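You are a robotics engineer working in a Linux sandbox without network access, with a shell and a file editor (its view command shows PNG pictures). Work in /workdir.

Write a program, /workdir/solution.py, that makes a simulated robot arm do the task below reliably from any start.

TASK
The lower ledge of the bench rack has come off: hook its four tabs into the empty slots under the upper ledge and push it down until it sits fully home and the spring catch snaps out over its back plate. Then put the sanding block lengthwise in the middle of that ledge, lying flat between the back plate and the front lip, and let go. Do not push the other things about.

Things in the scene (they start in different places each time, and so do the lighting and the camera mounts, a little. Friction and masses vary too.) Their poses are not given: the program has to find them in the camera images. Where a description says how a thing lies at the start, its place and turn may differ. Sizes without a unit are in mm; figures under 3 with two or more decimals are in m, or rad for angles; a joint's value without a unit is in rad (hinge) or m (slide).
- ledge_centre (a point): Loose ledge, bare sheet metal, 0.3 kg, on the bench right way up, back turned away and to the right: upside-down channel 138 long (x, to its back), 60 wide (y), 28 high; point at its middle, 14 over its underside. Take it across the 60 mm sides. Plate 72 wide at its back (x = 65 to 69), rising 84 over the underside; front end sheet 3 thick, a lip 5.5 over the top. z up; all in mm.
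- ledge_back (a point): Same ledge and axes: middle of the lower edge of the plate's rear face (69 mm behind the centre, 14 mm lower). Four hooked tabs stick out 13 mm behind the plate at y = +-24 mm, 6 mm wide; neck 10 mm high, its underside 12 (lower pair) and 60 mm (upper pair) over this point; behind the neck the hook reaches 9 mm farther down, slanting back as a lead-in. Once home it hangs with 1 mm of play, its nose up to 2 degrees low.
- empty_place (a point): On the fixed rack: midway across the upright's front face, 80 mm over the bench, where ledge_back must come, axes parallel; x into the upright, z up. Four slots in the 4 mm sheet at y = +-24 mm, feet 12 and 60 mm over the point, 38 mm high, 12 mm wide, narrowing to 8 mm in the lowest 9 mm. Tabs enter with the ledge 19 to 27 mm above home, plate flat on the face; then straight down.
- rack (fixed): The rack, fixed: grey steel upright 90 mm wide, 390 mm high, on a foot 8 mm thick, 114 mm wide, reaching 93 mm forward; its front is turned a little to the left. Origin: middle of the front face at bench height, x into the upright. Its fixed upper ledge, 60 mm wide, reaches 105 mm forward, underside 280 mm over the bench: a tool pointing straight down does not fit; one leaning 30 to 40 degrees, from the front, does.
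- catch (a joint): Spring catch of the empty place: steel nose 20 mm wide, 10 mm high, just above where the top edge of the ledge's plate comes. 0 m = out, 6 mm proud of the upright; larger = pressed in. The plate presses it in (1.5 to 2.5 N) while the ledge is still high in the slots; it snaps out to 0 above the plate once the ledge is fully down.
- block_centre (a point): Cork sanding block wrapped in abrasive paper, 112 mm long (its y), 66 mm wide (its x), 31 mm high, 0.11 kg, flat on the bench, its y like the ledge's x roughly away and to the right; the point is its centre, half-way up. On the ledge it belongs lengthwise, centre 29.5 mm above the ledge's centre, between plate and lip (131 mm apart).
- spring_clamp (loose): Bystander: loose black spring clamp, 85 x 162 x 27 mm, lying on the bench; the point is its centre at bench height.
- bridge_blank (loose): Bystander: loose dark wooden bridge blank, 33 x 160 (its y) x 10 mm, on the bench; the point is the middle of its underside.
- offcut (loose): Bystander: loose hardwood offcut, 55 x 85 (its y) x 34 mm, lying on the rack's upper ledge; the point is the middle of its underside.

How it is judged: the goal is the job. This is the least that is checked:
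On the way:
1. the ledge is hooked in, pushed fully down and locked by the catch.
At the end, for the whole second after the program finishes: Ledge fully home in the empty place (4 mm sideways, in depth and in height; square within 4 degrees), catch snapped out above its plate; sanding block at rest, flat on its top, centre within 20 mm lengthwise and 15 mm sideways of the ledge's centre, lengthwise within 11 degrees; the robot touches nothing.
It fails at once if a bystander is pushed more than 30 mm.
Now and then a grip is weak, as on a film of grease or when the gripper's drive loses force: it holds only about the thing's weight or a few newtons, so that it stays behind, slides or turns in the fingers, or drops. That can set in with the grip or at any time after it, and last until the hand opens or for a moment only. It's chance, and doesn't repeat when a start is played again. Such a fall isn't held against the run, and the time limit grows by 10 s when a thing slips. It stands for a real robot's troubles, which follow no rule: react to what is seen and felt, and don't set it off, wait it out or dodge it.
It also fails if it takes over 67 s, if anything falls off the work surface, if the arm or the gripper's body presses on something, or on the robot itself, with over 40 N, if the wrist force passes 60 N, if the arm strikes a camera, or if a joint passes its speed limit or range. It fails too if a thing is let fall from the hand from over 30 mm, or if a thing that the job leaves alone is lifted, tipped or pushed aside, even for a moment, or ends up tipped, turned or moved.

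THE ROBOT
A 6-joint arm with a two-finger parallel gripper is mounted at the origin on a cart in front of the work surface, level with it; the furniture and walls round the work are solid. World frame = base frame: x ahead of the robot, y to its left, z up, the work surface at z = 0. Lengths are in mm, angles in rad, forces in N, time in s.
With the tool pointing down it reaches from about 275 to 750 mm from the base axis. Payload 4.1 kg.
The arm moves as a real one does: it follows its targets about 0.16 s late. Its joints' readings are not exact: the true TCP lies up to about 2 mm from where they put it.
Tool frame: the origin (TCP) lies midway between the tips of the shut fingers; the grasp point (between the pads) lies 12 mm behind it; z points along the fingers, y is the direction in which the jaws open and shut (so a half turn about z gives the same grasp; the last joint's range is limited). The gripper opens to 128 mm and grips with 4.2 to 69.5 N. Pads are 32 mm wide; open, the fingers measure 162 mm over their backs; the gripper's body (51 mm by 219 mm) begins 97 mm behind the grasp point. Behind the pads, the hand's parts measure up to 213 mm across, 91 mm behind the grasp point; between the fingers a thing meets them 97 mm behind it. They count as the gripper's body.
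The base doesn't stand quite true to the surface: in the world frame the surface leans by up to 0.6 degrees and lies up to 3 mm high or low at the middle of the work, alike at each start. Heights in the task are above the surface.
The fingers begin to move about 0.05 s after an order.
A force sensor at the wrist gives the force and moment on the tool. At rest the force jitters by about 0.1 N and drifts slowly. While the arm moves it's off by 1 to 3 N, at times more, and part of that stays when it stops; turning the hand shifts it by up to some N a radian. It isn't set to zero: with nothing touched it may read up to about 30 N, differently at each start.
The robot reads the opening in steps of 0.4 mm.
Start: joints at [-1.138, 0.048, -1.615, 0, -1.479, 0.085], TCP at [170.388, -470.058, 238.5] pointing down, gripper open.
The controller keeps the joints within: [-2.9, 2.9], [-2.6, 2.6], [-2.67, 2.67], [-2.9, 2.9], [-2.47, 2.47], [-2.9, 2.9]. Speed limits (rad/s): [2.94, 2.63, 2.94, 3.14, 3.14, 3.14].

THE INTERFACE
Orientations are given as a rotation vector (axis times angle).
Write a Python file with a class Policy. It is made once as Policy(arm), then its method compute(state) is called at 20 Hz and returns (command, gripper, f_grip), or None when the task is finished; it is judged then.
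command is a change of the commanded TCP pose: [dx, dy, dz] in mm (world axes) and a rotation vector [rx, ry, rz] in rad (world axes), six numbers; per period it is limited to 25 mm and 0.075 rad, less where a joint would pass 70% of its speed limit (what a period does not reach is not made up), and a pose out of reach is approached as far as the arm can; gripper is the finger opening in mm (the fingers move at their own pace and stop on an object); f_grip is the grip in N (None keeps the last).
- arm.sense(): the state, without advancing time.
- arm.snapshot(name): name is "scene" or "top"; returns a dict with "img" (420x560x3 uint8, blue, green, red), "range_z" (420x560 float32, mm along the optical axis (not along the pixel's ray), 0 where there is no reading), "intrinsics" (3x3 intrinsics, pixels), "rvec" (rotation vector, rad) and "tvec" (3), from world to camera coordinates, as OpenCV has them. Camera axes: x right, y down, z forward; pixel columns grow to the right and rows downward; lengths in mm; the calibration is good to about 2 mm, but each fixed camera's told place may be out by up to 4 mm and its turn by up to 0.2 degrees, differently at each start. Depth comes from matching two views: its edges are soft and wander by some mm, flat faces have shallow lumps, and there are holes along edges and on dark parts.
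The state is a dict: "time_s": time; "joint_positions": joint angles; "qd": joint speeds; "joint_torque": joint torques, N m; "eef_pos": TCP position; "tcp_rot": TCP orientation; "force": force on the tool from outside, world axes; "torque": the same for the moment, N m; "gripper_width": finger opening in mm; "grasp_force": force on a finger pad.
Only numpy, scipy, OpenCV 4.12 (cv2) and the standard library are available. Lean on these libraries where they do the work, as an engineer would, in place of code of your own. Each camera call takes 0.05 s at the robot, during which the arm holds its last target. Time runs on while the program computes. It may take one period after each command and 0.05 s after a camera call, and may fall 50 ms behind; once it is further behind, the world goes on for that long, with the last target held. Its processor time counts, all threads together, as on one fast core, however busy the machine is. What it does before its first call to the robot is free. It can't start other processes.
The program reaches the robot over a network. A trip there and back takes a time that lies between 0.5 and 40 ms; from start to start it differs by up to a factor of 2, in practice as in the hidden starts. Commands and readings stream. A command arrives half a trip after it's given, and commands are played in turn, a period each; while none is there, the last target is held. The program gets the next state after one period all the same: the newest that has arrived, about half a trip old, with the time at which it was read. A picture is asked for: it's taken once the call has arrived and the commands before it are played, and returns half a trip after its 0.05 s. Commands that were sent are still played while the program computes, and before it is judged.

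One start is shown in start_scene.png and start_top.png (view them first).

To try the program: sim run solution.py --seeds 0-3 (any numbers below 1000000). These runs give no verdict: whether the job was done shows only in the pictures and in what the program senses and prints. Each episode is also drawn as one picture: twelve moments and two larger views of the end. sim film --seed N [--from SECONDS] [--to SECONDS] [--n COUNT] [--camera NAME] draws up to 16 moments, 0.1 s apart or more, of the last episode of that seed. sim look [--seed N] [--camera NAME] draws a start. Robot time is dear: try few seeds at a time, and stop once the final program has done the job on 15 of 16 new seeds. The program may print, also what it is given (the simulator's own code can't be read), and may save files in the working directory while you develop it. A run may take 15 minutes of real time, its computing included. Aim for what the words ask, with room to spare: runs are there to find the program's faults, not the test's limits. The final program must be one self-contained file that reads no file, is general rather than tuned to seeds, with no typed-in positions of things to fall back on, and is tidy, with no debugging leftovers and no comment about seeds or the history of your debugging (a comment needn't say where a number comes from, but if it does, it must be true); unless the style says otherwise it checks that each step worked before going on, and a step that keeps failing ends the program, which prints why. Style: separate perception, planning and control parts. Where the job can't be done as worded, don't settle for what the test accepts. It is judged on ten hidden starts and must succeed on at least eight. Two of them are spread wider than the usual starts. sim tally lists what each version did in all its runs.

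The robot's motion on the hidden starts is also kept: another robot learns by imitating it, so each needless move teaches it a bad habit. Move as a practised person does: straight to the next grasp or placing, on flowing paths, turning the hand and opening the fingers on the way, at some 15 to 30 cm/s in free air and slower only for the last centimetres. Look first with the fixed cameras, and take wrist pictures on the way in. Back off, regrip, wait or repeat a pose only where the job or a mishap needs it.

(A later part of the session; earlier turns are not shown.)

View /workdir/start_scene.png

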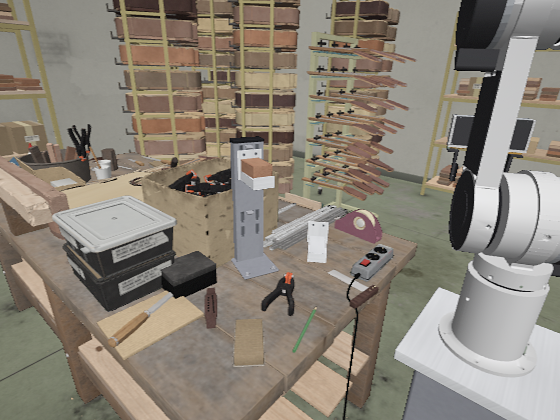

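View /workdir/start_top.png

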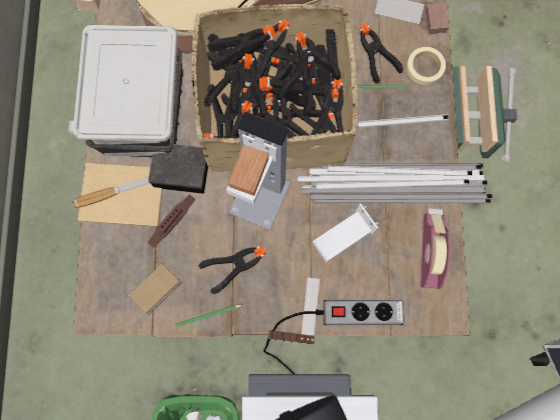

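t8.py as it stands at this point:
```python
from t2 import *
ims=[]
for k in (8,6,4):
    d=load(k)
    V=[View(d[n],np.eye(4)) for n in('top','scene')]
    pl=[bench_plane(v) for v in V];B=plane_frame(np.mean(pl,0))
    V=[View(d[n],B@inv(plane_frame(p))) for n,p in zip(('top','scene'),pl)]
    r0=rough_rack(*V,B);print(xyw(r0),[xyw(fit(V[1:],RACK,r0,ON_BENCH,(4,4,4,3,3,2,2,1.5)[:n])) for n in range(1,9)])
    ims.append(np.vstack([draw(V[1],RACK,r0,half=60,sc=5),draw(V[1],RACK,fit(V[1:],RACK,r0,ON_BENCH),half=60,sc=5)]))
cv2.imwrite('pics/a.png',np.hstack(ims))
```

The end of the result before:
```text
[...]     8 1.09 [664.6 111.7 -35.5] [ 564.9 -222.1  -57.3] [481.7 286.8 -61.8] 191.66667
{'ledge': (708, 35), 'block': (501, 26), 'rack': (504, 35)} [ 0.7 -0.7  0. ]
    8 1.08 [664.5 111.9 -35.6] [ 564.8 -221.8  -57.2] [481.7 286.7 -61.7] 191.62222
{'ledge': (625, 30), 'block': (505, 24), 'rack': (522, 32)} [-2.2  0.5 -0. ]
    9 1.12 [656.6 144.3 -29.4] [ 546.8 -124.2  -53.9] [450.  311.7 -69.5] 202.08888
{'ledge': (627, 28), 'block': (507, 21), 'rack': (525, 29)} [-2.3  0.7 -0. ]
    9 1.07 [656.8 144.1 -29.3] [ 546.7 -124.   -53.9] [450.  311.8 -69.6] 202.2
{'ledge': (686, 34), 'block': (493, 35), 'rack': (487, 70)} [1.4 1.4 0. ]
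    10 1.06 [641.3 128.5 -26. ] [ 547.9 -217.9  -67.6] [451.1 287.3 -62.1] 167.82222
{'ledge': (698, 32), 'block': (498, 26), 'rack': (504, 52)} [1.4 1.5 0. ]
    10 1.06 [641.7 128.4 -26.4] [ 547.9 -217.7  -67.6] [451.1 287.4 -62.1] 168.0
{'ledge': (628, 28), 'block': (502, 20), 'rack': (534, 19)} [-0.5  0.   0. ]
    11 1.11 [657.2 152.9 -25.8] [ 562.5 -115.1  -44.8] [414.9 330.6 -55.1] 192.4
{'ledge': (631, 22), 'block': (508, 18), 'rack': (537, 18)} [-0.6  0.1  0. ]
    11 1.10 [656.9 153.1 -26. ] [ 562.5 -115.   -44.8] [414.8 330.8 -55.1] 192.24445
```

```bash
cd /workdir; cat > src/c_plan.py <<'E'

# ======================================================================================
# Planning
# ======================================================================================

PERIOD = 0.05
LEAN = np.radians(38)                       # lets the hand reach under the upper ledge
PAD_BACK = 12.0                             # from the TCP back to the grasp point
FINGER_THICKNESS = 17.0
FINGER_DIP = PAD_BACK * np.cos(LEAN) + 16 * np.sin(LEAN)     # lowest corner under the grasp point
GRASP_HEIGHT = FINGER_DIP + 5.5
STANDOFF = 32.0                             # plate to upright while the held ledge is measured
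HOVER = 24.0                                # block over its seat while it is measured
SWING_RADIUS = 490.0                        # keeps the elbow clear of its limit between far-apart places
MM_PER_RAD = 230.0                          # weighs turning against travel


class Grip(NamedTuple):
    width: float
    force: float
    x: float                                # along the part, over its centre of mass


GRIPS = {LEDGE: Grip(60.0, 60.0, -50.0), BLOCK: Grip(66.0, 30.0, 0.0)}


def leaning_hold(x, z):
    """Hold with the grasp point at (x, 0, z), the jaws along y and the hand leaning to the front."""
    return pose((x, 0, z), (0, -LEAN, 0)) @ pose(rotvec=(np.pi, 0, 0)) @ shift(z=PAD_BACK)


def grasp_point(hold):
    return apply(hold, (0, 0, -PAD_BACK))


def plan_grasp(shape, part, bench_map):
    """The hold and finger opening, nearest to the preferred ones, that clear the part's neighbours."""
    grip, options = GRIPS[shape], []
    for rise, slide, margin in itertools.product((0, 6), (0, -8, 8, -16), (9.0, 6.0)):
        outer = grip.width / 2 + margin + FINGER_THICKNESS + 2
        corners = np.array([(grip.x + slide - 5 + x, side * y, GRASP_HEIGHT + rise - FINGER_DIP + abs(x) * 0.8)
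                            for x in (-18, -12, -6, 0, 6, 12, 18) for side in (-1, 1)
                            for y in np.linspace(grip.width / 2 + 11, outer, 5)])
        corners = apply(part, corners)
        clearance = np.min(apply(inv(bench_map.bench), corners)[:, 2] - bench_map.heights_at(corners))
        options.append((min(clearance, 1.0), leaning_hold(grip.x + slide, GRASP_HEIGHT + rise),
                        grip.width + 2 * margin))
    print('grasp', np.round([o[0] for o in options], 1))  # DBG
    return max(options, key=lambda option: option[0])[1:]


def halfway(a, b):
    """The pose midway between two poses."""
    position, rotvec = offset(a, b)
    return a @ pose(position / 2, rotvec / 2)


def detour(rack, a, b):
    """Control poses that lead the hand round the front of the rack and the base, where it needs them."""
    via = halfway(a, b)
    (ax, ay, _), (bx, by, _) = offset(rack, a)[0], offset(rack, b)[0]
    if max(abs(ay), abs(by)) > 130 and min(abs(ay), abs(by)) < 60:
        x, y = (ax, ay) if abs(ay) > abs(by) else (bx, by)
        if x > -115:
            via[:2, 3] = apply(rack, (-125, np.sign(y) * min(0.6 * abs(y), 170), 0))[:2]
            return [via]
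    elif np.linalg.norm(a[:2, 3] - b[:2, 3]) > 300 and np.hypot(*via[:2, 3]) < SWING_RADIUS - 110:
        via[:2, 3] *= SWING_RADIUS / np.hypot(*via[:2, 3])
        return [via]
    return []


def route(rack, leave, arrive):
    """Control poses of a trip: the ones that leave a place, any detour, the ones that arrive."""
    return [*leave, *detour(rack, leave[-1], arrive[0]), *arrive]


def from_above(tool, height=135.0):
    return [raised(tool, height), raised(tool, 55), tool]


def drawn_back(tool, distance):
    return tool @ shift(z=-distance)


def timed_path(controls, speed=270.0, near_speed=60.0, end_speed=0.0, acceleration=700.0):
    """One pose per period along the B-spline over the control poses, slowing towards its end."""
    turns = [rotvec_of(T @ inv(controls[0])) for T in controls]
    nodes = np.column_stack([[T[:3, 3] for T in controls], MM_PER_RAD * np.array(turns)])
    degree = min(3, len(nodes) - 1)
    knots = np.r_[np.zeros(degree), np.linspace(0, 1, len(nodes) - degree + 1), np.ones(degree)]
    curve = BSpline(knots, nodes, degree)(np.linspace(0, 1, 200))
    chords = np.diff(curve, axis=0)
    ds = np.linalg.norm(chords, axis=1) + 1e-9
    bend = np.linalg.norm(np.diff(chords / ds[:, None], axis=0), axis=1) / ds[1:]
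    s = np.r_[0, np.cumsum(ds)]
    limit = np.r_[0, np.minimum(speed, np.sqrt(1.5 * acceleration / (bend + 1e-9))), end_speed]
    limit = np.minimum(limit, near_speed + 5 * (s[-1] - s))
    v = np.sqrt(np.min(limit ** 2 + 2 * acceleration * np.abs(s[:, None] - s), axis=1))
    t = np.r_[0, np.cumsum(2 * ds / (v[1:] + v[:-1]))]
    ticks = np.linspace(0, t[-1], int(np.ceil(t[-1] / PERIOD)) + 1)[1:]
    samples = np.column_stack([np.interp(ticks, t, column) for column in curve.T])
    start_turn = pose(rotvec=rotvec_of(controls[0]))
    return [pose(sample[:3], sample[3:] / MM_PER_RAD) @ start_turn for sample in samples]


def plan_set_down(shape, place, hold):
    """Tool pose that brings a part, however it sits in the fingers, just over a place, as level as it can."""
    pivot = grasp_point(hold)
    lean = np.arctan2(hold[0, 2], -hold[2, 2])
    tilt = pose(rotvec=(0, lean - np.clip(lean, np.radians(10), np.radians(50)), 0))
    tilted = shift(*pivot) @ tilt @ shift(*-pivot)
    lowest = min(apply(tilted, shape.vertices)[:, 2].min(), pivot[2] - FINGER_DIP - 2)
    return place @ shift(z=5 - lowest) @ tilted @ hold

E
cat > src/d_ctrl.py <<'E'

# ======================================================================================
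# Control
# ======================================================================================

class Robot:
    """Arm and gripper. The motions are generators that yield one command per period."""
    BUMP_FORCE = 25.0
    PRELOAD = 0.35                          # how far the target stays beyond a surface once it is felt

    def __init__(self, arm, state):
        self.arm, self.state = arm, state
        self.target = self.tool
        self.opening, self.grip_force = state["gripper_width"], None
        self.held = None

    @property
    def tool(self):
        return pose(self.state["eef_pos"], self.state["tcp_rot"])

    @property
    def force(self):
        return np.array(self.state["force"])

    def refresh(self):
        self.state = self.arm.sense()

    def step(self, target):
        command = np.r_[target[:3, 3] - self.target[:3, 3], rotvec_of(target @ inv(self.target))]
        self.target = target
        yield command, self.opening, self.grip_force
        if self.held and self.state["gripper_width"] < GRIPS[self.held].width - 12:
            name, self.held = self.held.name, None
            raise Mishap(f"the {name} slipped out of the fingers")

    def wait(self, seconds):
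        for _ in range(round(seconds / PERIOD)):
            yield from self.step(self.target)

    def move(self, controls, opening=None, **speeds):
        """Follow a smooth path from the present target; the fingers take their opening on the way."""
        path, free = timed_path([self.target, *controls], **speeds), self.force
        for index, target in enumerate(path):
            if opening is not None and index >= len(path) // 3:
                self.opening = opening
            yield from self.step(target)
            if np.linalg.norm(self.force - free) > self.BUMP_FORCE + 10 * (index < 6):
                yield from self.step(self.tool)
                raise Mishap("the hand ran into something")

    def arrive(self):
        """Let the arm catch up, and make up any of the way that it has not followed."""
        goal = self.target
        for _ in range(3):
            for _ in range(14):
                yield from self.step(goal)
                position, rotvec = offset(goal, self.tool)
                if np.linalg.norm(position) < 3.5 and np.linalg.norm(rotvec) < 0.015:
                    return
            self.target = self.tool
            yield from self.move([goal])
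        raise Mishap("the arm cannot reach its goal")

    def probe(self, direction, marks, speeds, zero, threshold):
        """Advance until the force against the motion passes the threshold; True if it did.

        The speed follows the distance gone, by (marks, speeds); the last mark ends the stroke.
        """
        start, gone, tail = self.target, 0.0, 5
        while tail:
            gone = min(gone + PERIOD * np.interp(gone, marks, speeds), marks[-1])
            tail -= gone == marks[-1]
            yield from self.step(moved(start, gone * direction))
            if (zero - self.force) @ direction > threshold:
                reached = (self.tool - start)[:3, 3] @ direction
                yield from self.step(moved(start, (reached + self.PRELOAD) * direction))
                return True
        return False

    def grasp(self, shape):
        grip = GRIPS[shape]
        self.opening, self.grip_force = 0.0, grip.force
        for _ in range(20):
            before = self.state["gripper_width"]
            yield from self.step(self.target)
            if self.state["grasp_force"] > 1 and abs(self.state["gripper_width"] - before) < 0.5:
                break
        if abs(self.state["gripper_width"] - grip.width) > 6:
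            raise Mishap(f"the fingers did not close on the {shape.name}'s sides")
        self.held = shape

    def release(self, opening):
        self.held, self.opening = None, opening
        for _ in range(20):
            yield from self.step(self.target)
            if self.state["gripper_width"] > opening - 8:
                break

E
cat > src/e_task.py <<'E'

# ======================================================================================
# Task
# ======================================================================================

class Task:
    TRIES = 4
    ENTRY_SEARCH = ((0, 0), (0, 3.5), (3, 0), (-3, 0), (0, -3.5))      # sideways and upward

    def __init__(self, arm, state):
        self.vision = Vision(arm)
        self.robot = Robot(arm, state)
        self.rack = self.vision.rack
        self.home = self.rack @ HOME
        self.inward, self.up = self.rack[:3, 0], self.rack[:3, 2]
        self.ledge = None                   # the ledge's pose once it hangs
        self.hold = None

    def run(self):
        yield from self.deliver(LEDGE, self.hang_ledge)
        yield from self.deliver(BLOCK, self.lay_block)

    def deliver(self, shape, place):
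        """Pick a part and place it; after a mishap, get it back and try again."""
        part = self.vision.start_poses[shape]
        for tries_left in reversed(range(self.TRIES)):
            try:
                yield from self.pick(shape, part)
                yield from place()
                return
            except Mishap as mishap:
                if not tries_left:
                    raise Failure(f"gave up on the {shape.name}: {mishap}") from None
                print(f"{self.robot.state['time_s']:.1f} s: {mishap}")
                part = yield from self.recover(shape, part)

    # -- steps common to both parts ------------------------------------------------------

    def at_rack(self, tool):
        x, y, _ = offset(self.rack, tool)[0]
        return x > -160 and abs(y) < 60

    def leave(self):
        """Control poses that take the hand clear of where it is."""
        tool = self.robot.target
        height = offset(self.rack, tool)[0][2]
        if self.at_rack(tool):
            return [drawn_back(tool, 35), drawn_back(tool, 80)] if height < 150 else [tool]
        return [raised(tool, rise - height) for rise in (65, 140) if rise > height + 10] or [tool]

    def look(self):
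        views = self.vision.look()
        self.robot.refresh()
        return views

    def pick(self, shape, part):
        hold, opening = plan_grasp(shape, part, self.vision.map)
        tool = part @ hold
        if self.at_rack(tool):
            approach = [drawn_back(tool, 80), drawn_back(tool, 40), tool]
        else:
            approach = from_above(tool)
        if np.linalg.norm(offset(tool, self.robot.target)[0][1]) < 6 and offset(tool, self.robot.target)[0][2] > -150:
            controls = approach[1:]
        else:
            controls = route(self.rack, self.leave(), approach)
        yield from self.robot.move(controls, opening)
        yield from self.robot.arrive()
        yield from self.robot.grasp(shape)
        x, _, z = offset(tool @ inv(hold), self.robot.tool @ inv(hold))[0]
        self.hold = shift(x, 0, z) @ hold

    def measure_hold(self, shape):
        """Update the hold from the cameras; returns how far the part has slid and turned in the fingers."""
        views = self.look()
        expected, pivot = self.robot.tool @ inv(self.hold), grasp_point(self.hold)
        part = self.vision.locate(views, shape, expected, pivot)
        if part is None:
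            raise Mishap(f"the {shape.name} is not seen in the fingers")
        slide, turn = offset(expected @ shift(*pivot), part @ shift(*pivot))
        slide, turn = np.hypot(slide[0], slide[2]), np.degrees(abs(turn[1]))
        if slide < 5 and turn < 2.5:
            part = fit(views[1:], shape, expected, HELD_FIRM).pose
        print('hold', shape.name, np.round([slide, turn], 1), np.round(offset(expected, part)[0], 1))  # DBG
        self.hold = inv(part) @ self.robot.tool
        return slide, turn

    def recover(self, shape, origin):
        """Put down what is still held, and find the part again."""
        robot = self.robot
        if robot.held:
            try:
                yield from self.set_down(shape, origin)
            except Mishap as mishap:
                print(f"{robot.state['time_s']:.1f} s: {mishap}")
        yield from robot.release(GRIPS[shape].width + 20)
        yield from robot.wait(0.2)
        for aside in (False, True):
            if aside:
                yield from self.step_aside()
            part = self.vision.search(self.look(), shape)
            if part is not None:
                return part
        raise Failure(f"the {shape.name} is not lying right way up anywhere in view")

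    def set_down(self, shape, place):
        robot = self.robot
        tool = plan_set_down(shape, place, self.hold)
        clear = moved(robot.target, -45 * self.inward) if self.at_rack(robot.target) else robot.target
        yield from robot.move(route(self.rack, [clear], from_above(tool, 90)), end_speed=10)
        yield from robot.probe(-self.up, (0, 10), (10, 10), robot.force, 4)

    def step_aside(self):
        """Swing the hand to the right, out of both cameras' way."""
        leave = self.leave()
        aside = pose(rotvec=(0, 0, -0.75)) @ leave[-1]
        aside[:2, 3] *= SWING_RADIUS / np.hypot(*aside[:2, 3])
        aside[2, 3] = 190
        yield from self.robot.move(route(self.rack, leave, [aside]), near_speed=200)
        yield from self.robot.wait(0.2)

    # -- the ledge -----------------------------------------------------------------------

    def hang_ledge(self):
        robot = self.robot
        entry = self.home @ shift(z=ENTRY_RISE)
        lift = [raised(robot.target, 45), raised(robot.target, 95)]
        approach = [entry @ shift(x=-back) @ self.hold for back in (STANDOFF + 35, STANDOFF)]
        yield from robot.move(route(self.rack, lift, approach))
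        yield from robot.arrive()
        slide, turn = self.measure_hold(LEDGE)
        if slide > 8 or turn > 5:
            raise Mishap(f"the ledge slid {slide:.0f} mm and turned {turn:.0f} degrees in the fingers")
        zero = robot.force
        yield from self.enter_slots(entry, zero)
        yield from self.push_home(zero)

    def ledge_error(self):
        """Where the held ledge is, by its hold, relative to home."""
        return offset(self.home, self.robot.tool @ inv(self.hold))[0]

    def enter_slots(self, entry, zero):
        """Feed the tabs in until the plate lies on the upright; if they meet the sheet, try beside it."""
        robot, gap = self.robot, TAB_LENGTH + 3
        for y, z in self.ENTRY_SEARCH:
            mouth = entry @ shift(-gap, y, z) @ self.hold
            yield from robot.move([moved(mouth, -4 * self.inward), mouth], near_speed=15, end_speed=11)
            touched = yield from robot.probe(self.inward, (0, gap - 5, gap - 2, gap + 4), (11, 13, 8, 8), zero, 6)
            print('enter', touched, self.ledge_error().round(1))  # DBG
            if not touched:
                self.measure_hold(LEDGE)
            if self.ledge_error()[0] > -4.5:
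                return
            yield from robot.move([moved(robot.target, -(gap + 4 + self.ledge_error()[0]) * self.inward)])
            if not touched:
                raise Mishap("the ledge slid in the fingers as it met the rack")
        raise Mishap("the tabs do not find the slots")

    def push_home(self, zero):
        """Push the ledge down to its stop, let go, and see that it hangs at home."""
        robot = self.robot
        for _ in range(3):
            rise = max(self.ledge_error()[2], 0)
            marks = (rise - 8, rise - 3, rise + 5)
            stopped = yield from robot.probe(-self.up, marks, (24, 8, 8), zero, 10)
            print('down', stopped, self.ledge_error().round(1), (robot.force - zero).round(1))  # DBG
            if not stopped or self.ledge_error()[2] > 4:
                self.measure_hold(LEDGE)
                depth, _, rise = self.ledge_error()
                if rise > HOOK_DROP or depth < -6:
                    yield from self.unhook()
                    raise Mishap("the ledge does not go down in the slots")
            yield from robot.release(GRIPS[LEDGE].width + 20)
            self.ledge = self.find_hung_ledge(self.look())
            if offset(self.home, self.ledge)[0][2] < 3.5:
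                return
            yield from robot.move([self.ledge @ leaning_hold(GRIPS[LEDGE].x, GRASP_HEIGHT)])
            yield from robot.arrive()
            yield from robot.grasp(LEDGE)
            self.hold = inv(self.ledge) @ robot.tool
        raise Failure("the ledge hangs in the slots but will not go fully down")

    def unhook(self):
        lifted = moved(self.robot.target, (ENTRY_RISE - self.ledge_error()[2]) * self.up)
        yield from self.robot.move([lifted], speed=25)
        yield from self.robot.move([moved(lifted, -STANDOFF * self.inward)], speed=40)

    def find_hung_ledge(self, views):
        result = fit(views, LEDGE, self.home @ pose(rotvec=(0, -0.025, 0)), (2, 3, 8, 0.01, 0.01, 0.02))
        print('hung', result[1:], offset(self.home, result.pose)[0].round(1), np.degrees(offset(self.home, result.pose)[1]).round(1))  # DBG
        if not result.good:
            raise Mishap("the ledge did not stay in the rack")
        return result.pose

    # -- the block -----------------------------------------------------------------------

    def lay_block(self):
        robot, seat = self.robot, self.ledge @ SEAT
        hover = seat @ shift(x=-3, z=HOVER)
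        lift = [raised(robot.target, 60), raised(robot.target, 150)]
        yield from robot.move(route(self.rack, lift, [hover @ shift(x=-35, z=5) @ self.hold, hover @ self.hold]))
        yield from robot.arrive()
        slide, turn = self.measure_hold(BLOCK)
        if slide > 15 or turn > 10:
            raise Mishap(f"the block slid {slide:.0f} mm and turned {turn:.0f} degrees in the fingers")
        zero = robot.force
        yield from robot.move([seat @ shift(z=12) @ self.hold, seat @ shift(z=3) @ self.hold],
                              near_speed=20, end_speed=10)
        t = yield from robot.probe(-self.up, (0, 9), (10, 10), zero, 3.5)
        print('lay', t, offset(seat, robot.tool @ inv(self.hold))[0].round(1))  # DBG
        yield from robot.release(GRIPS[BLOCK].width + 20)
        yield from robot.move([drawn_back(robot.target, 125)], near_speed=200)
        yield from robot.wait(0.2)
        self.check_result()

    def check_result(self):
        views = self.look()
        ledge = self.find_hung_ledge(views)
        if self.vision.catch_seen_in(views):
            raise Failure("the catch has not snapped out over the plate")
        block = fit(views, BLOCK, ledge @ SEAT, ANY_WAY)
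        position, turn = offset(ledge @ SEAT, block.pose)
        print('final', block[1:], position.round(1), np.degrees(turn).round(1))  # DBG
        if not block.good or (np.abs(position) > (12, 9, 4)).any() or (np.degrees(np.abs(turn)) > (4, 3, 7)).any():
            raise Mishap("the block does not lie flat in the middle of the ledge")


class Policy:
    def __init__(self, arm):
        self.arm, self.task, self.steps = arm, None, None

    def compute(self, state):
        try:
            if self.task is None:
                self.task = Task(self.arm, state)
                self.steps = self.task.run()
            self.task.robot.state = state
            return next(self.steps, None)
        except (Failure, Mishap) as reason:
            print(f"Stopped: {reason}")
            return None
E
cat > src/z_log.py <<'E'

import pickle, os, zlib
_P = Policy
FAULT = None
class _Arm:
    def __init__(s, arm): s.a = arm; s.shots = []; s.n = 0
    def sense(s): return s.a.sense()
    def snapshot(s, n):
        r = s.a.snapshot(n); s.shots.append((s.n, n, r, s.a.sense())); return r
class Policy(_P):
    def __init__(s, arm):
        s.A = _Arm(arm); super().__init__(s.A); s.log = []; s.flag = {}
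    def compute(s, st):
        try: r = super().compute(st)
        except Exception:
            import traceback; traceback.print_exc(); print(traceback.format_exc()); r = None
        s.A.n += 1
        t = s.task
        if t and r is not None and FAULT: r = FAULT(s, st, r)
        if t: s.log.append((st, t.robot.target, t.hold, t.robot.held and t.robot.held.name))
        if r is None or s.A.n % 400 == 0:
            name = '%04x' % (zlib.crc32(np.array(s.A.shots[0][2]['tvec']).tobytes()) & 0xffff)
            os.makedirs('logs', exist_ok=True)
            pickle.dump(dict(log=s.log, shots=s.A.shots, rack=t and t.rack, C=t and t.vision.corrections), open('logs/%s.pkl' % name, 'wb'))
            if r is None: print('log', name, t and [np.round(p[:2, 3]) for p in t.vision.start_poses.values()])
        return r
E
cat > build.sh <<'E'
cat src/a_head.py src/b_perc.py src/c_plan.py src/d_ctrl.py src/e_task.py > core.py
cat core.py src/z_log.py > dev.py
grep -v '# DBG' core.py > solution.py
E
sh build.sh; sim run dev.py --seeds 0-2
```

```text
seed 0: ran (14.67 s, 0.37 s of it while the program computed)
  peaks (forces smoothed over 0.04 s; joint_speed as a share of its limit): {'wrist_N': 29.16, 'joint_speed': 0.36}
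  printed:
    {'ledge': (631, 24), 'block': (437, 70), 'rack': (495, 17)} [-3.16155659 -1.30983283 -0.08432151]
    grasp [1. 1. 1. 1. 1. 1. 1. 1. 1. 1. 1. 1. 1. 1. 1. 1.]
    locate ledge (324, 13) [1.103 0.652 0.257] [-0.    -0.009 -0.   ]
    hold ledge [0.9 0.5] [ 0.6  0.4 -0.8]
    enter True [-1.1  0.2 23.4]
    down True [-1.2  1.   3.8] [-22.3  10.1  16.1]
    hung (323, 12) [-0.2  0.9  5. ] [-0.7 -1.7  0.5]
    down True [-0.2  1.3  4.6] [-18.6   5.7  14.2]
    locate ledge (271, 10) [0.4   0.097 1.537] [-0.    -0.012 -0.001]
    hold ledge [0.9 0.7] [-0.1  0.   0.4]
    hung (298, 10) [-0.4  1.1  5. ] [-0.8 -1.6  0.5]
    down True [-0.4  1.2  4.6] [-20.7   4.2  19.1]
    locate ledge (285, 13) [0.184 0.207 0.255] [-0.    -0.007 -0.001]
    hold ledge [0.1 0.4] [-0.1  0.2 -0.4]
    hung (313, 4) [-0.1  1.5  4.9] [ 0.  -1.8  0.6]
    Stopped: the ledge hangs in the slots but will not go fully down
    log bb83 [array([528., 250.]), array([ 499., -149.])]
seed 1: ran (13.69 s, 0.39 s of it while the program computed)
  peaks (forces smoothed over 0.04 s; joint_speed as a share of its limit): {'wrist_N': 34.7, 'joint_speed': 0.34}
  printed:
    {'ledge': (645, 40), 'block': (474, 49), 'rack': (531, 22)} [ 3.01122254 -2.25396557  0.12637112]
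    grasp [1. 1. 1. 1. 1. 1. 1. 1. 1. 1. 1. 1. 1. 1. 1. 1.]
    locate ledge (291, 15) [0.803 4.085 0.528] [-0.001 -0.001  0.   ]
    hold ledge [0.9 0. ] [1.3 3.9 0.3]
    enter True [-0.1  0.1 23.2]
    down True [-0.3  0.3  3.9] [-28.1   8.   17.9]
    hung (282, 12) [ 0.2 -0.   4.1] [-0.8 -1.7  0.1]
    down True [0.2 0.  3.8] [-23.2  -2.   15.9]
    hung (257, 10) [ 0.1 -0.8  4.5] [-1.2 -1.7 -0.2]
    down True [ 0.1 -0.8  4.5] [-6.2 -8.5 10.7]
    locate ledge (243, 14) [-0.281  1.416  0.642] [-0.    -0.002 -0.001]
    hold ledge [0.6 0.1] [-0.3  1.4  0.2]
    hung (263, 8) [-0.2 -0.3  4.8] [-1.2 -1.8 -0. ]
    Stopped: the ledge hangs in the slots but will not go fully down
    log 13fb [array([ 579., -153.]), array([446., 301.])]
seed 2: stopped at 3.26 s: the arm or the gripper's body pressed on something with over 40 N (gripper body/arm wrist3 on rack_c60) (3.26 s, 0.39 s of it while the program computed)
  peaks (forces smoothed over 0.04 s; joint_speed as a share of its limit): {'wrist_N': 41.73, 'joint_speed': 0.33}
  printed:
    {'ledge': (627, 15), 'block': (463, 59), 'rack': (513, 32)} [-2.36949055  0.73692886 -0.05735212]
    grasp [ 1.   1.  -0.7 -0.7  1.   1.  -4.  -4.   1.   1.   1.   1.   1.   1.
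      1.   1. ]
seed 0 drawn, picture: /workdir/pics/film_16_0.png
seed 1 drawn, picture: /workdir/pics/film_16_1.png
seed 2 drawn, picture: /workdir/pics/film_16_2.png
3 run
```

View /workdir/pics/film_16_2.png

```bash
cd /workdir; cat > an.py <<'E'
import pickle,sys
exec(open('core.py').read())
np.set_printoptions(precision=1,suppress=True,linewidth=200)
def L(n):return pickle.load(open('logs/%s.pkl'%n,'rb'))
def trace(n,a,b,step=1):
    D=L(n);home=D['rack']@HOME;f0=None
    for st,c,h,held in D['log'][::step]:
        if a<=st['time_s']<=b:
            if f0 is None:f0=st['force'];m0=st['torque']
            h=np.eye(4) if h is None else h
            T=pose(st['eef_pos'],st['tcp_rot']);p,r=offset(home,T@inv(h))
            print('%.2f'%st['time_s'],offset(home,c@inv(h))[0],p,np.degrees(r),(st['force']-f0)@home[:3,:3],(st['torque']-m0)@home[:3,:3]*10,'%.1f %.0f'%(st['gripper_width'],st['grasp_force']),held)
def views(D,i):return [View(D['shots'][2*i+k][2],D['C'][k]) for k in(0,1)]
def crops(n,centre=(-60,0,100),half=50,sc=4):
    D=L(n);o=[]
    for i in range(len(D['shots'])//2):
        col=[]
        for v in views(D,i):
            c=v.project(apply(D['rack'],[centre]))[0][0].round()
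            im=cv2.resize(cv2.getRectSubPix(v.image,(2*half+1,)*2,tuple(c)).astype(np.uint8),(404,404),interpolation=cv2.INTER_CUBIC)
            cv2.putText(im,'%.1f'%D['shots'][2*i][3]['time_s'],(5,20),0,.7,(0,255,255),2);col.append(im)
        o.append(np.vstack(col))
    cv2.imwrite('pics/a.png',np.hstack(o[:6]))
if __name__=='__main__':trace(sys.argv[1],float(sys.argv[2]),float(sys.argv[3]),int(sys.argv[4]) if len(sys.argv)>4 else 1)
E
python3 an.py bb83 6.8 11; python3 -c "
from an import *
crops('bb83')"
```

View /workdir/pics/a.png

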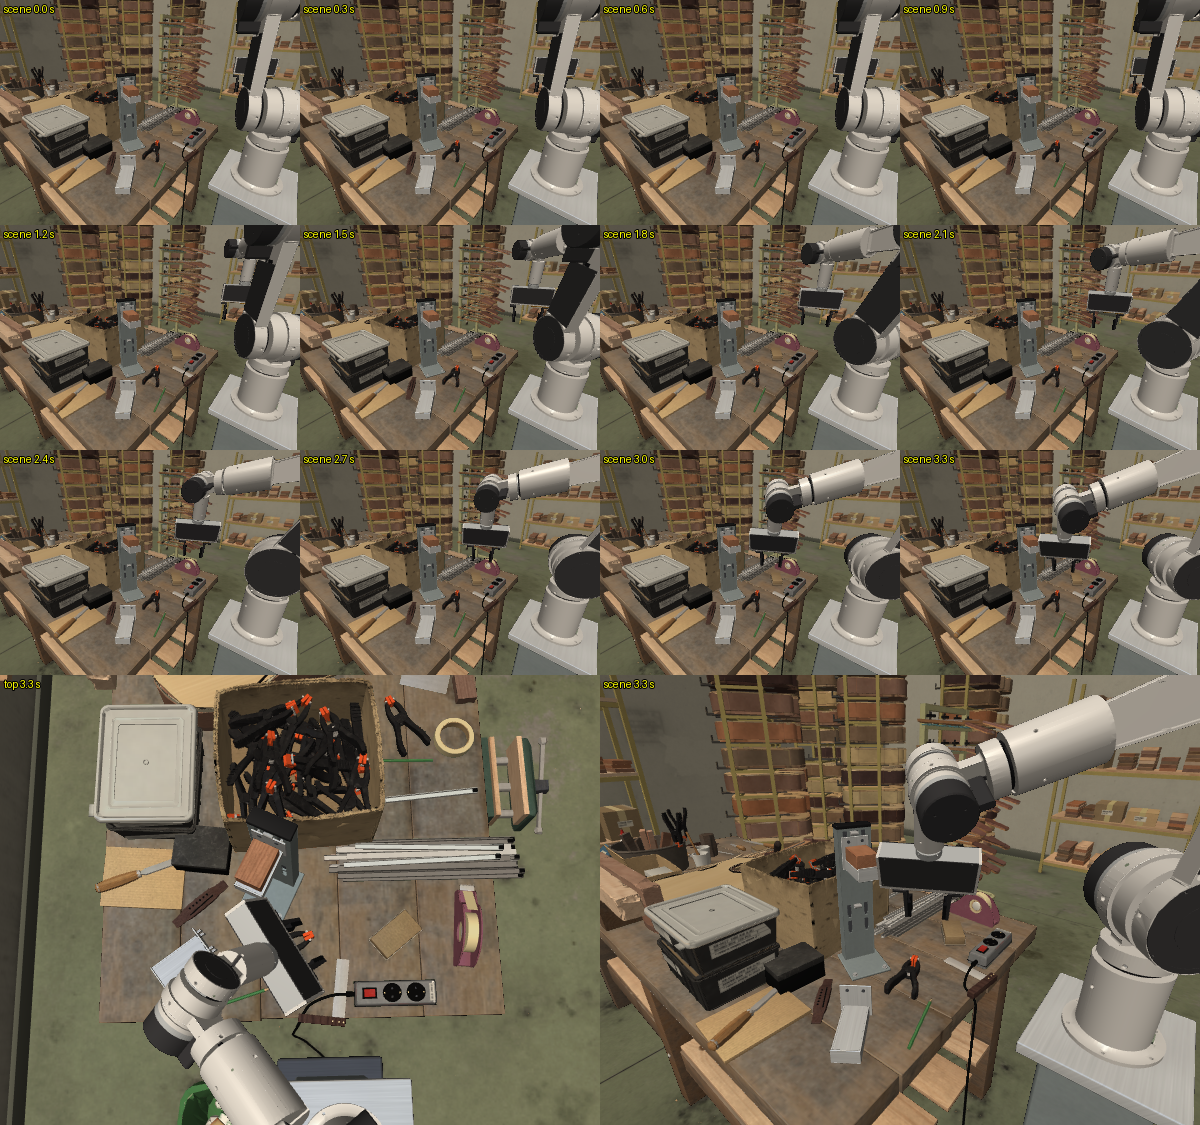

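```text
6.80 [-15.4   0.   23.5] [-20.   -0.3  23.9] [ 0. -0. -0.] [0. 0. 0.] [0. 0. 0.] 59.6 60 ledge
6.85 [-14.9   0.   23.5] [-18.3  -0.2  24.2] [ 0.  -0.  -0.1] [0.6 0.7 0.4] [0.1 0.  0.1] 59.6 60 ledge
6.90 [-14.3   0.   23.5] [-17.1  -0.2  24.2] [ 0.1 -0.  -0.1] [-0.1  0.3  1. ] [ 0.1 -0.2  0.1] 59.6 60 ledge
6.95 [-13.8  -0.   23.5] [-16.3  -0.1  24.1] [ 0.  -0.  -0.1] [-0.1  0.4  0.4] [0.2 0.  0.1] 59.6 60 ledge
7.00 [-13.2   0.   23.5] [-15.6  -0.2  23.9] [ 0. -0. -0.] [-0.3  0.5  0.1] [0.  0.3 0. ] 59.6 60 ledge
7.05 [-12.6   0.   23.5] [-15.1  -0.2  23.7] [ 0. -0. -0.] [0.  0.2 0.1] [0.1 0.3 0. ] 59.6 60 ledge
7.10 [-12.    0.   23.5] [-14.7  -0.1  23.6] [-0. -0. -0.] [-0.4  0.6  0.2] [0.1 0.4 0.1] 59.6 60 ledge
7.15 [-11.5   0.   23.5] [-14.2  -0.1  23.5] [-0. -0.  0.] [-0.4  0.6  0.3] [ 0.1  0.3 -0. ] 59.6 60 ledge
7.20 [-10.9   0.   23.5] [-13.7  -0.1  23.6] [-0. -0.  0.] [-0.4  0.6  0. ] [0.1 0.3 0.1] 59.6 60 ledge
7.25 [-10.3   0.   23.5] [-13.1  -0.   23.6] [-0. -0.  0.] [-0.3  0.6 -0.4] [0.1 0.3 0.1] 59.6 60 ledge
7.30 [-9.7  0.  23.5] [-12.5   0.   23.7] [-0. -0.  0.] [ 0.   0.5 -0.1] [0.1 0.2 0.1] 59.6 60 ledge
7.35 [-9.1  0.  23.5] [-11.9   0.1  23.7] [ 0. -0.  0.] [0.2 0.6 0.3] [0.  0.2 0. ] 59.6 60 ledge
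7.40 [-8.4 -0.  23.5] [-11.2   0.   23.7] [ 0. -0.  0.] [-0.   0.4  0.3] [0.1 0.2 0.1] 59.6 60 ledge
7.45 [-7.8  0.  23.5] [-10.6   0.   23.8] [ 0. -0.  0.] [-0.   0.5 -0.1] [ 0.   0.2 -0. ] 59.6 60 ledge
7.50 [-7.2  0.  23.5] [-10.    0.   23.7] [ 0. -0.  0.] [0.1 0.5 0.1] [0.2 0.2 0. ] 59.6 60 ledge
7.55 [-6.6  0.  23.5] [-9.4 -0.1 23.7] [-0. -0. -0.] [0.1 0.9 0. ] [0.1 0.2 0.1] 59.6 60 ledge
7.60 [-5.9  0.  23.5] [-8.8 -0.  23.7] [-0. -0. -0.] [-0.   0.7 -0.2] [0.2 0.2 0.1] 59.6 60 ledge
7.65 [-5.3  0.  23.5] [-8.1 -0.1 23.7] [-0. -0. -0.] [-0.1  0.5 -0.1] [0.1 0.3 0.1] 59.6 60 ledge
7.70 [-4.6  0.  23.5] [-7.5 -0.1 23.7] [-0. -0. -0.] [-0.2  0.7 -0.2] [0.1 0.3 0.1] 59.6 60 ledge
7.75 [-4.   0.  23.5] [-6.9 -0.1 23.7] [-0. -0. -0.] [-0.3  0.6 -0.1] [0.1 0.3 0.2] 59.6 60 ledge
7.80 [-3.5  0.  23.5] [-6.3 -0.  23.6] [ 0. -0. -0.] [-1.6  0.9  0.3] [-0.   1.8 -0.1] 59.6 60 ledge
7.85 [-2.9  0.  23.5] [-5.7 -0.  23.6] [ 0. -0. -0.] [-1.6  0.6  0.3] [-0.1  2.1 -0.2] 59.6 60 ledge
7.90 [-2.5  0.  23.5] [-5.1 -0.  23.6] [ 0. -0.  0.] [-2.   0.7  0.3] [-0.1  2.5 -0.1] 59.6 60 ledge
7.95 [-2.   0.  23.5] [-4.5 -0.  23.6] [ 0. -0.  0.] [-2.   0.4  0.1] [-0.1  2.7 -0.1] 59.6 60 ledge
8.00 [-1.6  0.  23.5] [-3.9 -0.  23.6] [ 0. -0.  0.] [-2.1  0.2  0.1] [-0.   2.8  0. ] 59.6 60 ledge
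8.05 [-1.2  0.  23.5] [-3.4 -0.  23.6] [ 0. -0.  0.] [-2.2  0.8 -0.2] [0.2 3.1 0.2] 59.6 60 ledge
8.10 [-0.8  0.  23.5] [-2.8  0.  23.6] [ 0. -0. -0.] [-2.2  0.9  0.2] [0.2 3.3 0.3] 59.6 60 ledge
8.15 [-0.4 -0.  23.5] [-2.4  0.  23.6] [-0. -0.  0.] [-2.4  0.5 -0. ] [0.2 3.4 0.4] 59.6 60 ledge
8.20 [-0.   0.  23.5] [-1.9  0.  23.6] [ 0. -0.  0.] [-2.4  0.6 -0.1] [0.2 3.7 0.4] 59.6 60 ledge
8.25 [ 0.4  0.  23.5] [-1.5  0.  23.6] [ 0. -0.  0.] [-2.2  0.4  0. ] [0.2 3.9 0.4] 59.6 60 ledge
8.30 [-0.9 -0.  23.5] [-1.2  0.  23.6] [-0. -0.  0.] [-10.7  -1.1   2.1] [-2.2 16.4  0.2] 59.6 60 ledge
8.35 [-0.9  0.  22.3] [-1.1  0.2 23.4] [-0.   0.   0.1] [-14.7  -2.5   2.6] [-3.8 23.4 -0.3] 59.6 60 ledge
8.40 [-0.9  0.  21.1] [-1.2  0.3 23.3] [-0.   0.   0.1] [-15.6  -2.3   2.7] [-3.8 24.8  0.1] 59.6 60 ledge
8.45 [-0.9  0.  19.9] [-1.1  0.3 23.3] [-0.   0.   0.1] [-15.3  -2.    3.2] [-3.5 23.1  0.1] 59.6 60 ledge
8.50 [-0.9  0.  18.7] [-1.2  0.4 23.1] [-0.   0.   0.1] [-13.1  -1.6   2.5] [-3.  20.3  0.2] 59.6 60 ledge
8.55 [-0.9  0.  17.5] [-1.2  0.6 22.8] [0.1 0.  0. ] [-10.4  -1.1   2. ] [-2.1 15.7  0.2] 59.6 60 ledge
8.60 [-0.9  0.  16.3] [-1.2  0.9 22.3] [0.1 0.  0. ] [-10.9  -1.    2.3] [-1.8 16.5  0.8] 59.6 60 ledge
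8.65 [-0.9  0.  15.1] [-1.2  1.2 21.4] [0.1 0.  0.1] [-10.1  -0.9   2.1] [-0.8 15.1  1.6] 59.6 60 ledge
8.70 [-0.9  0.  13.9] [-1.2  1.3 20.2] [0.1 0.  0.1] [-9.4 -0.2  2.4] [-0.  13.5  2. ] 59.6 60 ledge
8.75 [-0.9  0.  12.7] [-1.2  1.3 19. ] [0.1 0.  0.1] [-8.1  0.7  1.9] [ 0.2 11.8  2. ] 59.6 60 ledge
8.80 [-0.9  0.  11.5] [-1.2  1.3 17.8] [0.1 0.  0.1] [-7.1  0.6  1.4] [ 0.2 10.2  1.8] 59.6 60 ledge
8.85 [-0.9  0.  10.3] [-1.2  1.2 16.5] [0.1 0.  0.1] [-6.9  0.3  1.1] [0.2 8.8 1.5] 59.6 60 ledge
8.90 [-0.9  0.   9.1] [-1.2  1.2 15.3] [ 0.1 -0.   0.1] [-6.2  0.1  1.2] [0.1 8.7 1.3] 59.6 60 ledge
8.95 [-0.9  0.   7.9] [-1.2  1.1 14. ] [ 0.1 -0.   0.1] [-6.8 -0.6  1.3] [0.  8.6 1.2] 59.6 60 ledge
9.00 [-0.9  0.   6.7] [-1.2  1.1 12.8] [ 0.1 -0.   0.1] [-6.3 -0.2  1.9] [0.  8.8 1.3] 59.6 60 ledge
9.05 [-0.9  0.   5.7] [-1.2  1.1 11.7] [ 0.1 -0.   0.1] [-6.6 -0.5  1.5] [0.  8.9 1.3] 59.6 60 ledge
9.10 [-0.9  0.   4.9] [-1.2  1.2 10.5] [ 0.1 -0.   0.1] [-6.7 -0.1  1.4] [0.  8.9 1.4] 59.6 60 ledge
9.15 [-0.9  0.   4.2] [-1.2  1.2  9.3] [ 0.1 -0.   0.1] [-6.3  0.5  1.6] [0.1 8.8 1.4] 59.6 60 ledge
9.20 [-0.9  0.   3.6] [-1.2  1.2  8.1] [ 0.1 -0.   0.1] [-6.1  0.1  1.3] [0.2 8.6 1.4] 59.6 60 ledge
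9.25 [-0.9  0.   3.1] [-1.2  1.1  7. ] [ 0.1 -0.   0.1] [-6.3  0.3  1.6] [0.3 8.5 1.5] 59.6 60 ledge
9.30 [-0.9  0.   2.7] [-1.2  1.1  6.1] [ 0.  -0.   0.1] [-6.2  0.2  1.3] [0.2 8.4 1.4] 59.6 60 ledge
9.35 [-0.9  0.   2.3] [-1.2  1.   5.2] [0.  0.  0.1] [-5.9  0.7  1.1] [0.3 8.5 1.5] 59.6 60 ledge
9.40 [-0.9  0.   1.9] [-1.2  1.   4.5] [0.  0.  0.1] [-6.7 -0.1  1.6] [-0.3  8.9  0.7] 59.6 60 ledge
9.45 [-0.9  0.   1.5] [-1.2  1.   4.1] [ 0.  -0.   0.1] [-15.2  -2.1   9.5] [-2.6 10.9 -0.3] 59.6 60 ledge
9.50 [-0.9  0.   3.6] [-1.2  1.   3.9] [ 0.  -0.   0.1] [-21.2  -4.1  14. ] [-5.8 14.4 -2. ] 59.6 60 ledge
9.55 [-0.9  0.   3.6] [-1.2  1.   3.8] [ 0.  -0.   0.1] [-23.9  -5.5  16.3] [-8.6 16.  -3.8] 59.6 60 None
9.60 [-0.9  0.   3.6] [-1.2  1.   3.8] [ 0.1 -0.   0. ] [-24.3  -6.   17.3] [-9.3 15.2 -4.5] 59.6 60 None
9.65 [-0.9  0.   3.6] [-1.   0.9  3.8] [ 0.1 -0.   0. ] [ 1.9 -1.4  1.9] [-1.2 -3.8 -1.1] 61.4 0 None
9.70 [-0.9  0.   3.6] [-0.6  1.   4.1] [ 0.  -0.1  0.1] [0.2 0.2 2.5] [-0.1 -3.3 -0. ] 68.5 0 None
9.75 [-0.7  0.1  3.5] [-0.4  0.9  4.1] [ 0.  -0.1  0. ] [0.2 0.  2.6] [ 0.  -3.3 -0. ] 75.8 0 None
9.95 [-0.3  0.4  3.2] [-0.3  0.6  4. ] [ 0.  -0.1  0.1] [0.1 0.2 2.8] [ 0.1 -3.5  0. ] 79.9 0 None
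10.00 [0.3 0.9 2.7] [-0.4  0.4  3.9] [ 0.  -0.1  0. ] [0.1 0.1 2.6] [-0.  -3.3 -0.1] 79.9 0 None
10.05 [0.7 1.2 2.4] [-0.4  0.2  3.8] [-0.  -0.1  0. ] [-0.2  0.2  2.4] [-0.  -3.1  0. ] 79.9 0 None
10.10 [0.8 1.3 2.3] [-0.   0.1  4.2] [ 0.  -0.2 -0. ] [0.2 0.3 2.9] [-0.  -3.4 -0.1] 79.9 0 None
10.15 [0.8 1.3 2.3] [0.8 0.5 5.1] [-0.  -0.6  0. ] [0.  1.  2.9] [ 0.1 -3.8  0.1] 79.9 0 None
10.20 [0.8 1.3 2.3] [1.2 1.1 5.2] [-0.2 -1.   0.1] [-0.1  0.6  2.8] [ 0.1 -3.5  0.1] 79.9 0 None
10.25 [0.8 1.3 2.3] [1.  1.2 4.1] [-0.4 -1.3  0.3] [-0.7  0.3  2.9] [ 0.2 -3.1  0.2] 79.9 0 None
10.30 [0.8 1.3 2.3] [0.6 0.9 2.4] [-0.7 -1.4  0.4] [0.1 0.4 2.7] [ 0.2 -2.8  0.2] 79.9 0 None
10.35 [0.8 1.3 2.3] [0.3 0.5 1. ] [-0.8 -1.5  0.4] [ 0. -0.  2.] [ 0.1 -2.5  0.1] 78.4 0 None
10.40 [0.8 1.3 2.3] [0.3 0.3 0.5] [-0.9 -1.6  0.5] [-0.5  0.4  2.3] [ 0.1 -2.5  0.1] 71.4 0 None
10.45 [0.8 1.3 2.3] [0.4 0.4 0.7] [-0.9 -1.6  0.5] [-0.4  0.7  2.5] [ 0.3 -2.8  0.2] 62.2 0 None
10.50 [0.8 1.3 2.3] [0.5 0.5 0.9] [-0.9 -1.6  0.4] [-0.5  0.5 -0.8] [ 0.   4.1 -0.1] 59.6 60 None
10.55 [0.1 1.6 5.4] [-0.2  0.9  5. ] [-0.7 -1.7  0.5] [-0.7 -0.1 -1.8] [-0.9  6.3 -1. ] 59.6 60 ledge
10.60 [0.1 1.6 4.8] [-0.2  1.   5.3] [-0.7 -1.7  0.5] [-1.5 -0.1 -1.7] [-1.   8.1 -1. ] 59.6 60 ledge
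10.65 [0.1 1.6 4.3] [-0.2  1.1  5.5] [-0.7 -1.7  0.4] [-2.2 -0.2 -1.7] [-1.1  9.6 -0.9] 59.6 60 ledge
10.70 [0.1 1.6 3.9] [-0.2  1.2  5.6] [-0.7 -1.7  0.4] [-2.6  0.2 -1.7] [-0.9 10.2 -0.1] 59.6 60 ledge
10.75 [0.1 1.6 3.5] [-0.2  1.1  5.6] [-0.6 -1.7  0.4] [-5.5 -0.7 -1.5] [-2.4 14.7 -0.9] 59.6 60 ledge
10.80 [0.1 1.6 3.1] [-0.2  1.2  5.5] [-0.6 -1.7  0.4] [-9.3 -2.3  1.9] [-4.5 16.  -2.8] 59.6 60 ledge
10.85 [0.1 1.6 2.7] [-0.2  1.3  5.4] [-0.6 -1.7  0.4] [-11.4  -3.1   4.8] [-5.5 14.7 -4.2] 59.6 60 ledge
10.90 [0.1 1.6 2.3] [-0.2  1.3  5.3] [-0.6 -1.7  0.4] [-12.9  -3.7   7.4] [-6.8 13.7 -5.6] 59.6 60 ledge
10.95 [0.1 1.6 1.9] [-0.2  1.3  5.1] [-0.6 -1.8  0.4] [-14.5  -4.7   9.5] [-8.4 13.1 -7.1] 59.6 60 ledge
11.00 [0.1 1.6 4.5] [-0.2  1.3  4.9] [-0.6 -1.8  0.4] [-15.8  -5.5  11.2] [-9.9 12.6 -8.4] 59.6 60 ledge
```

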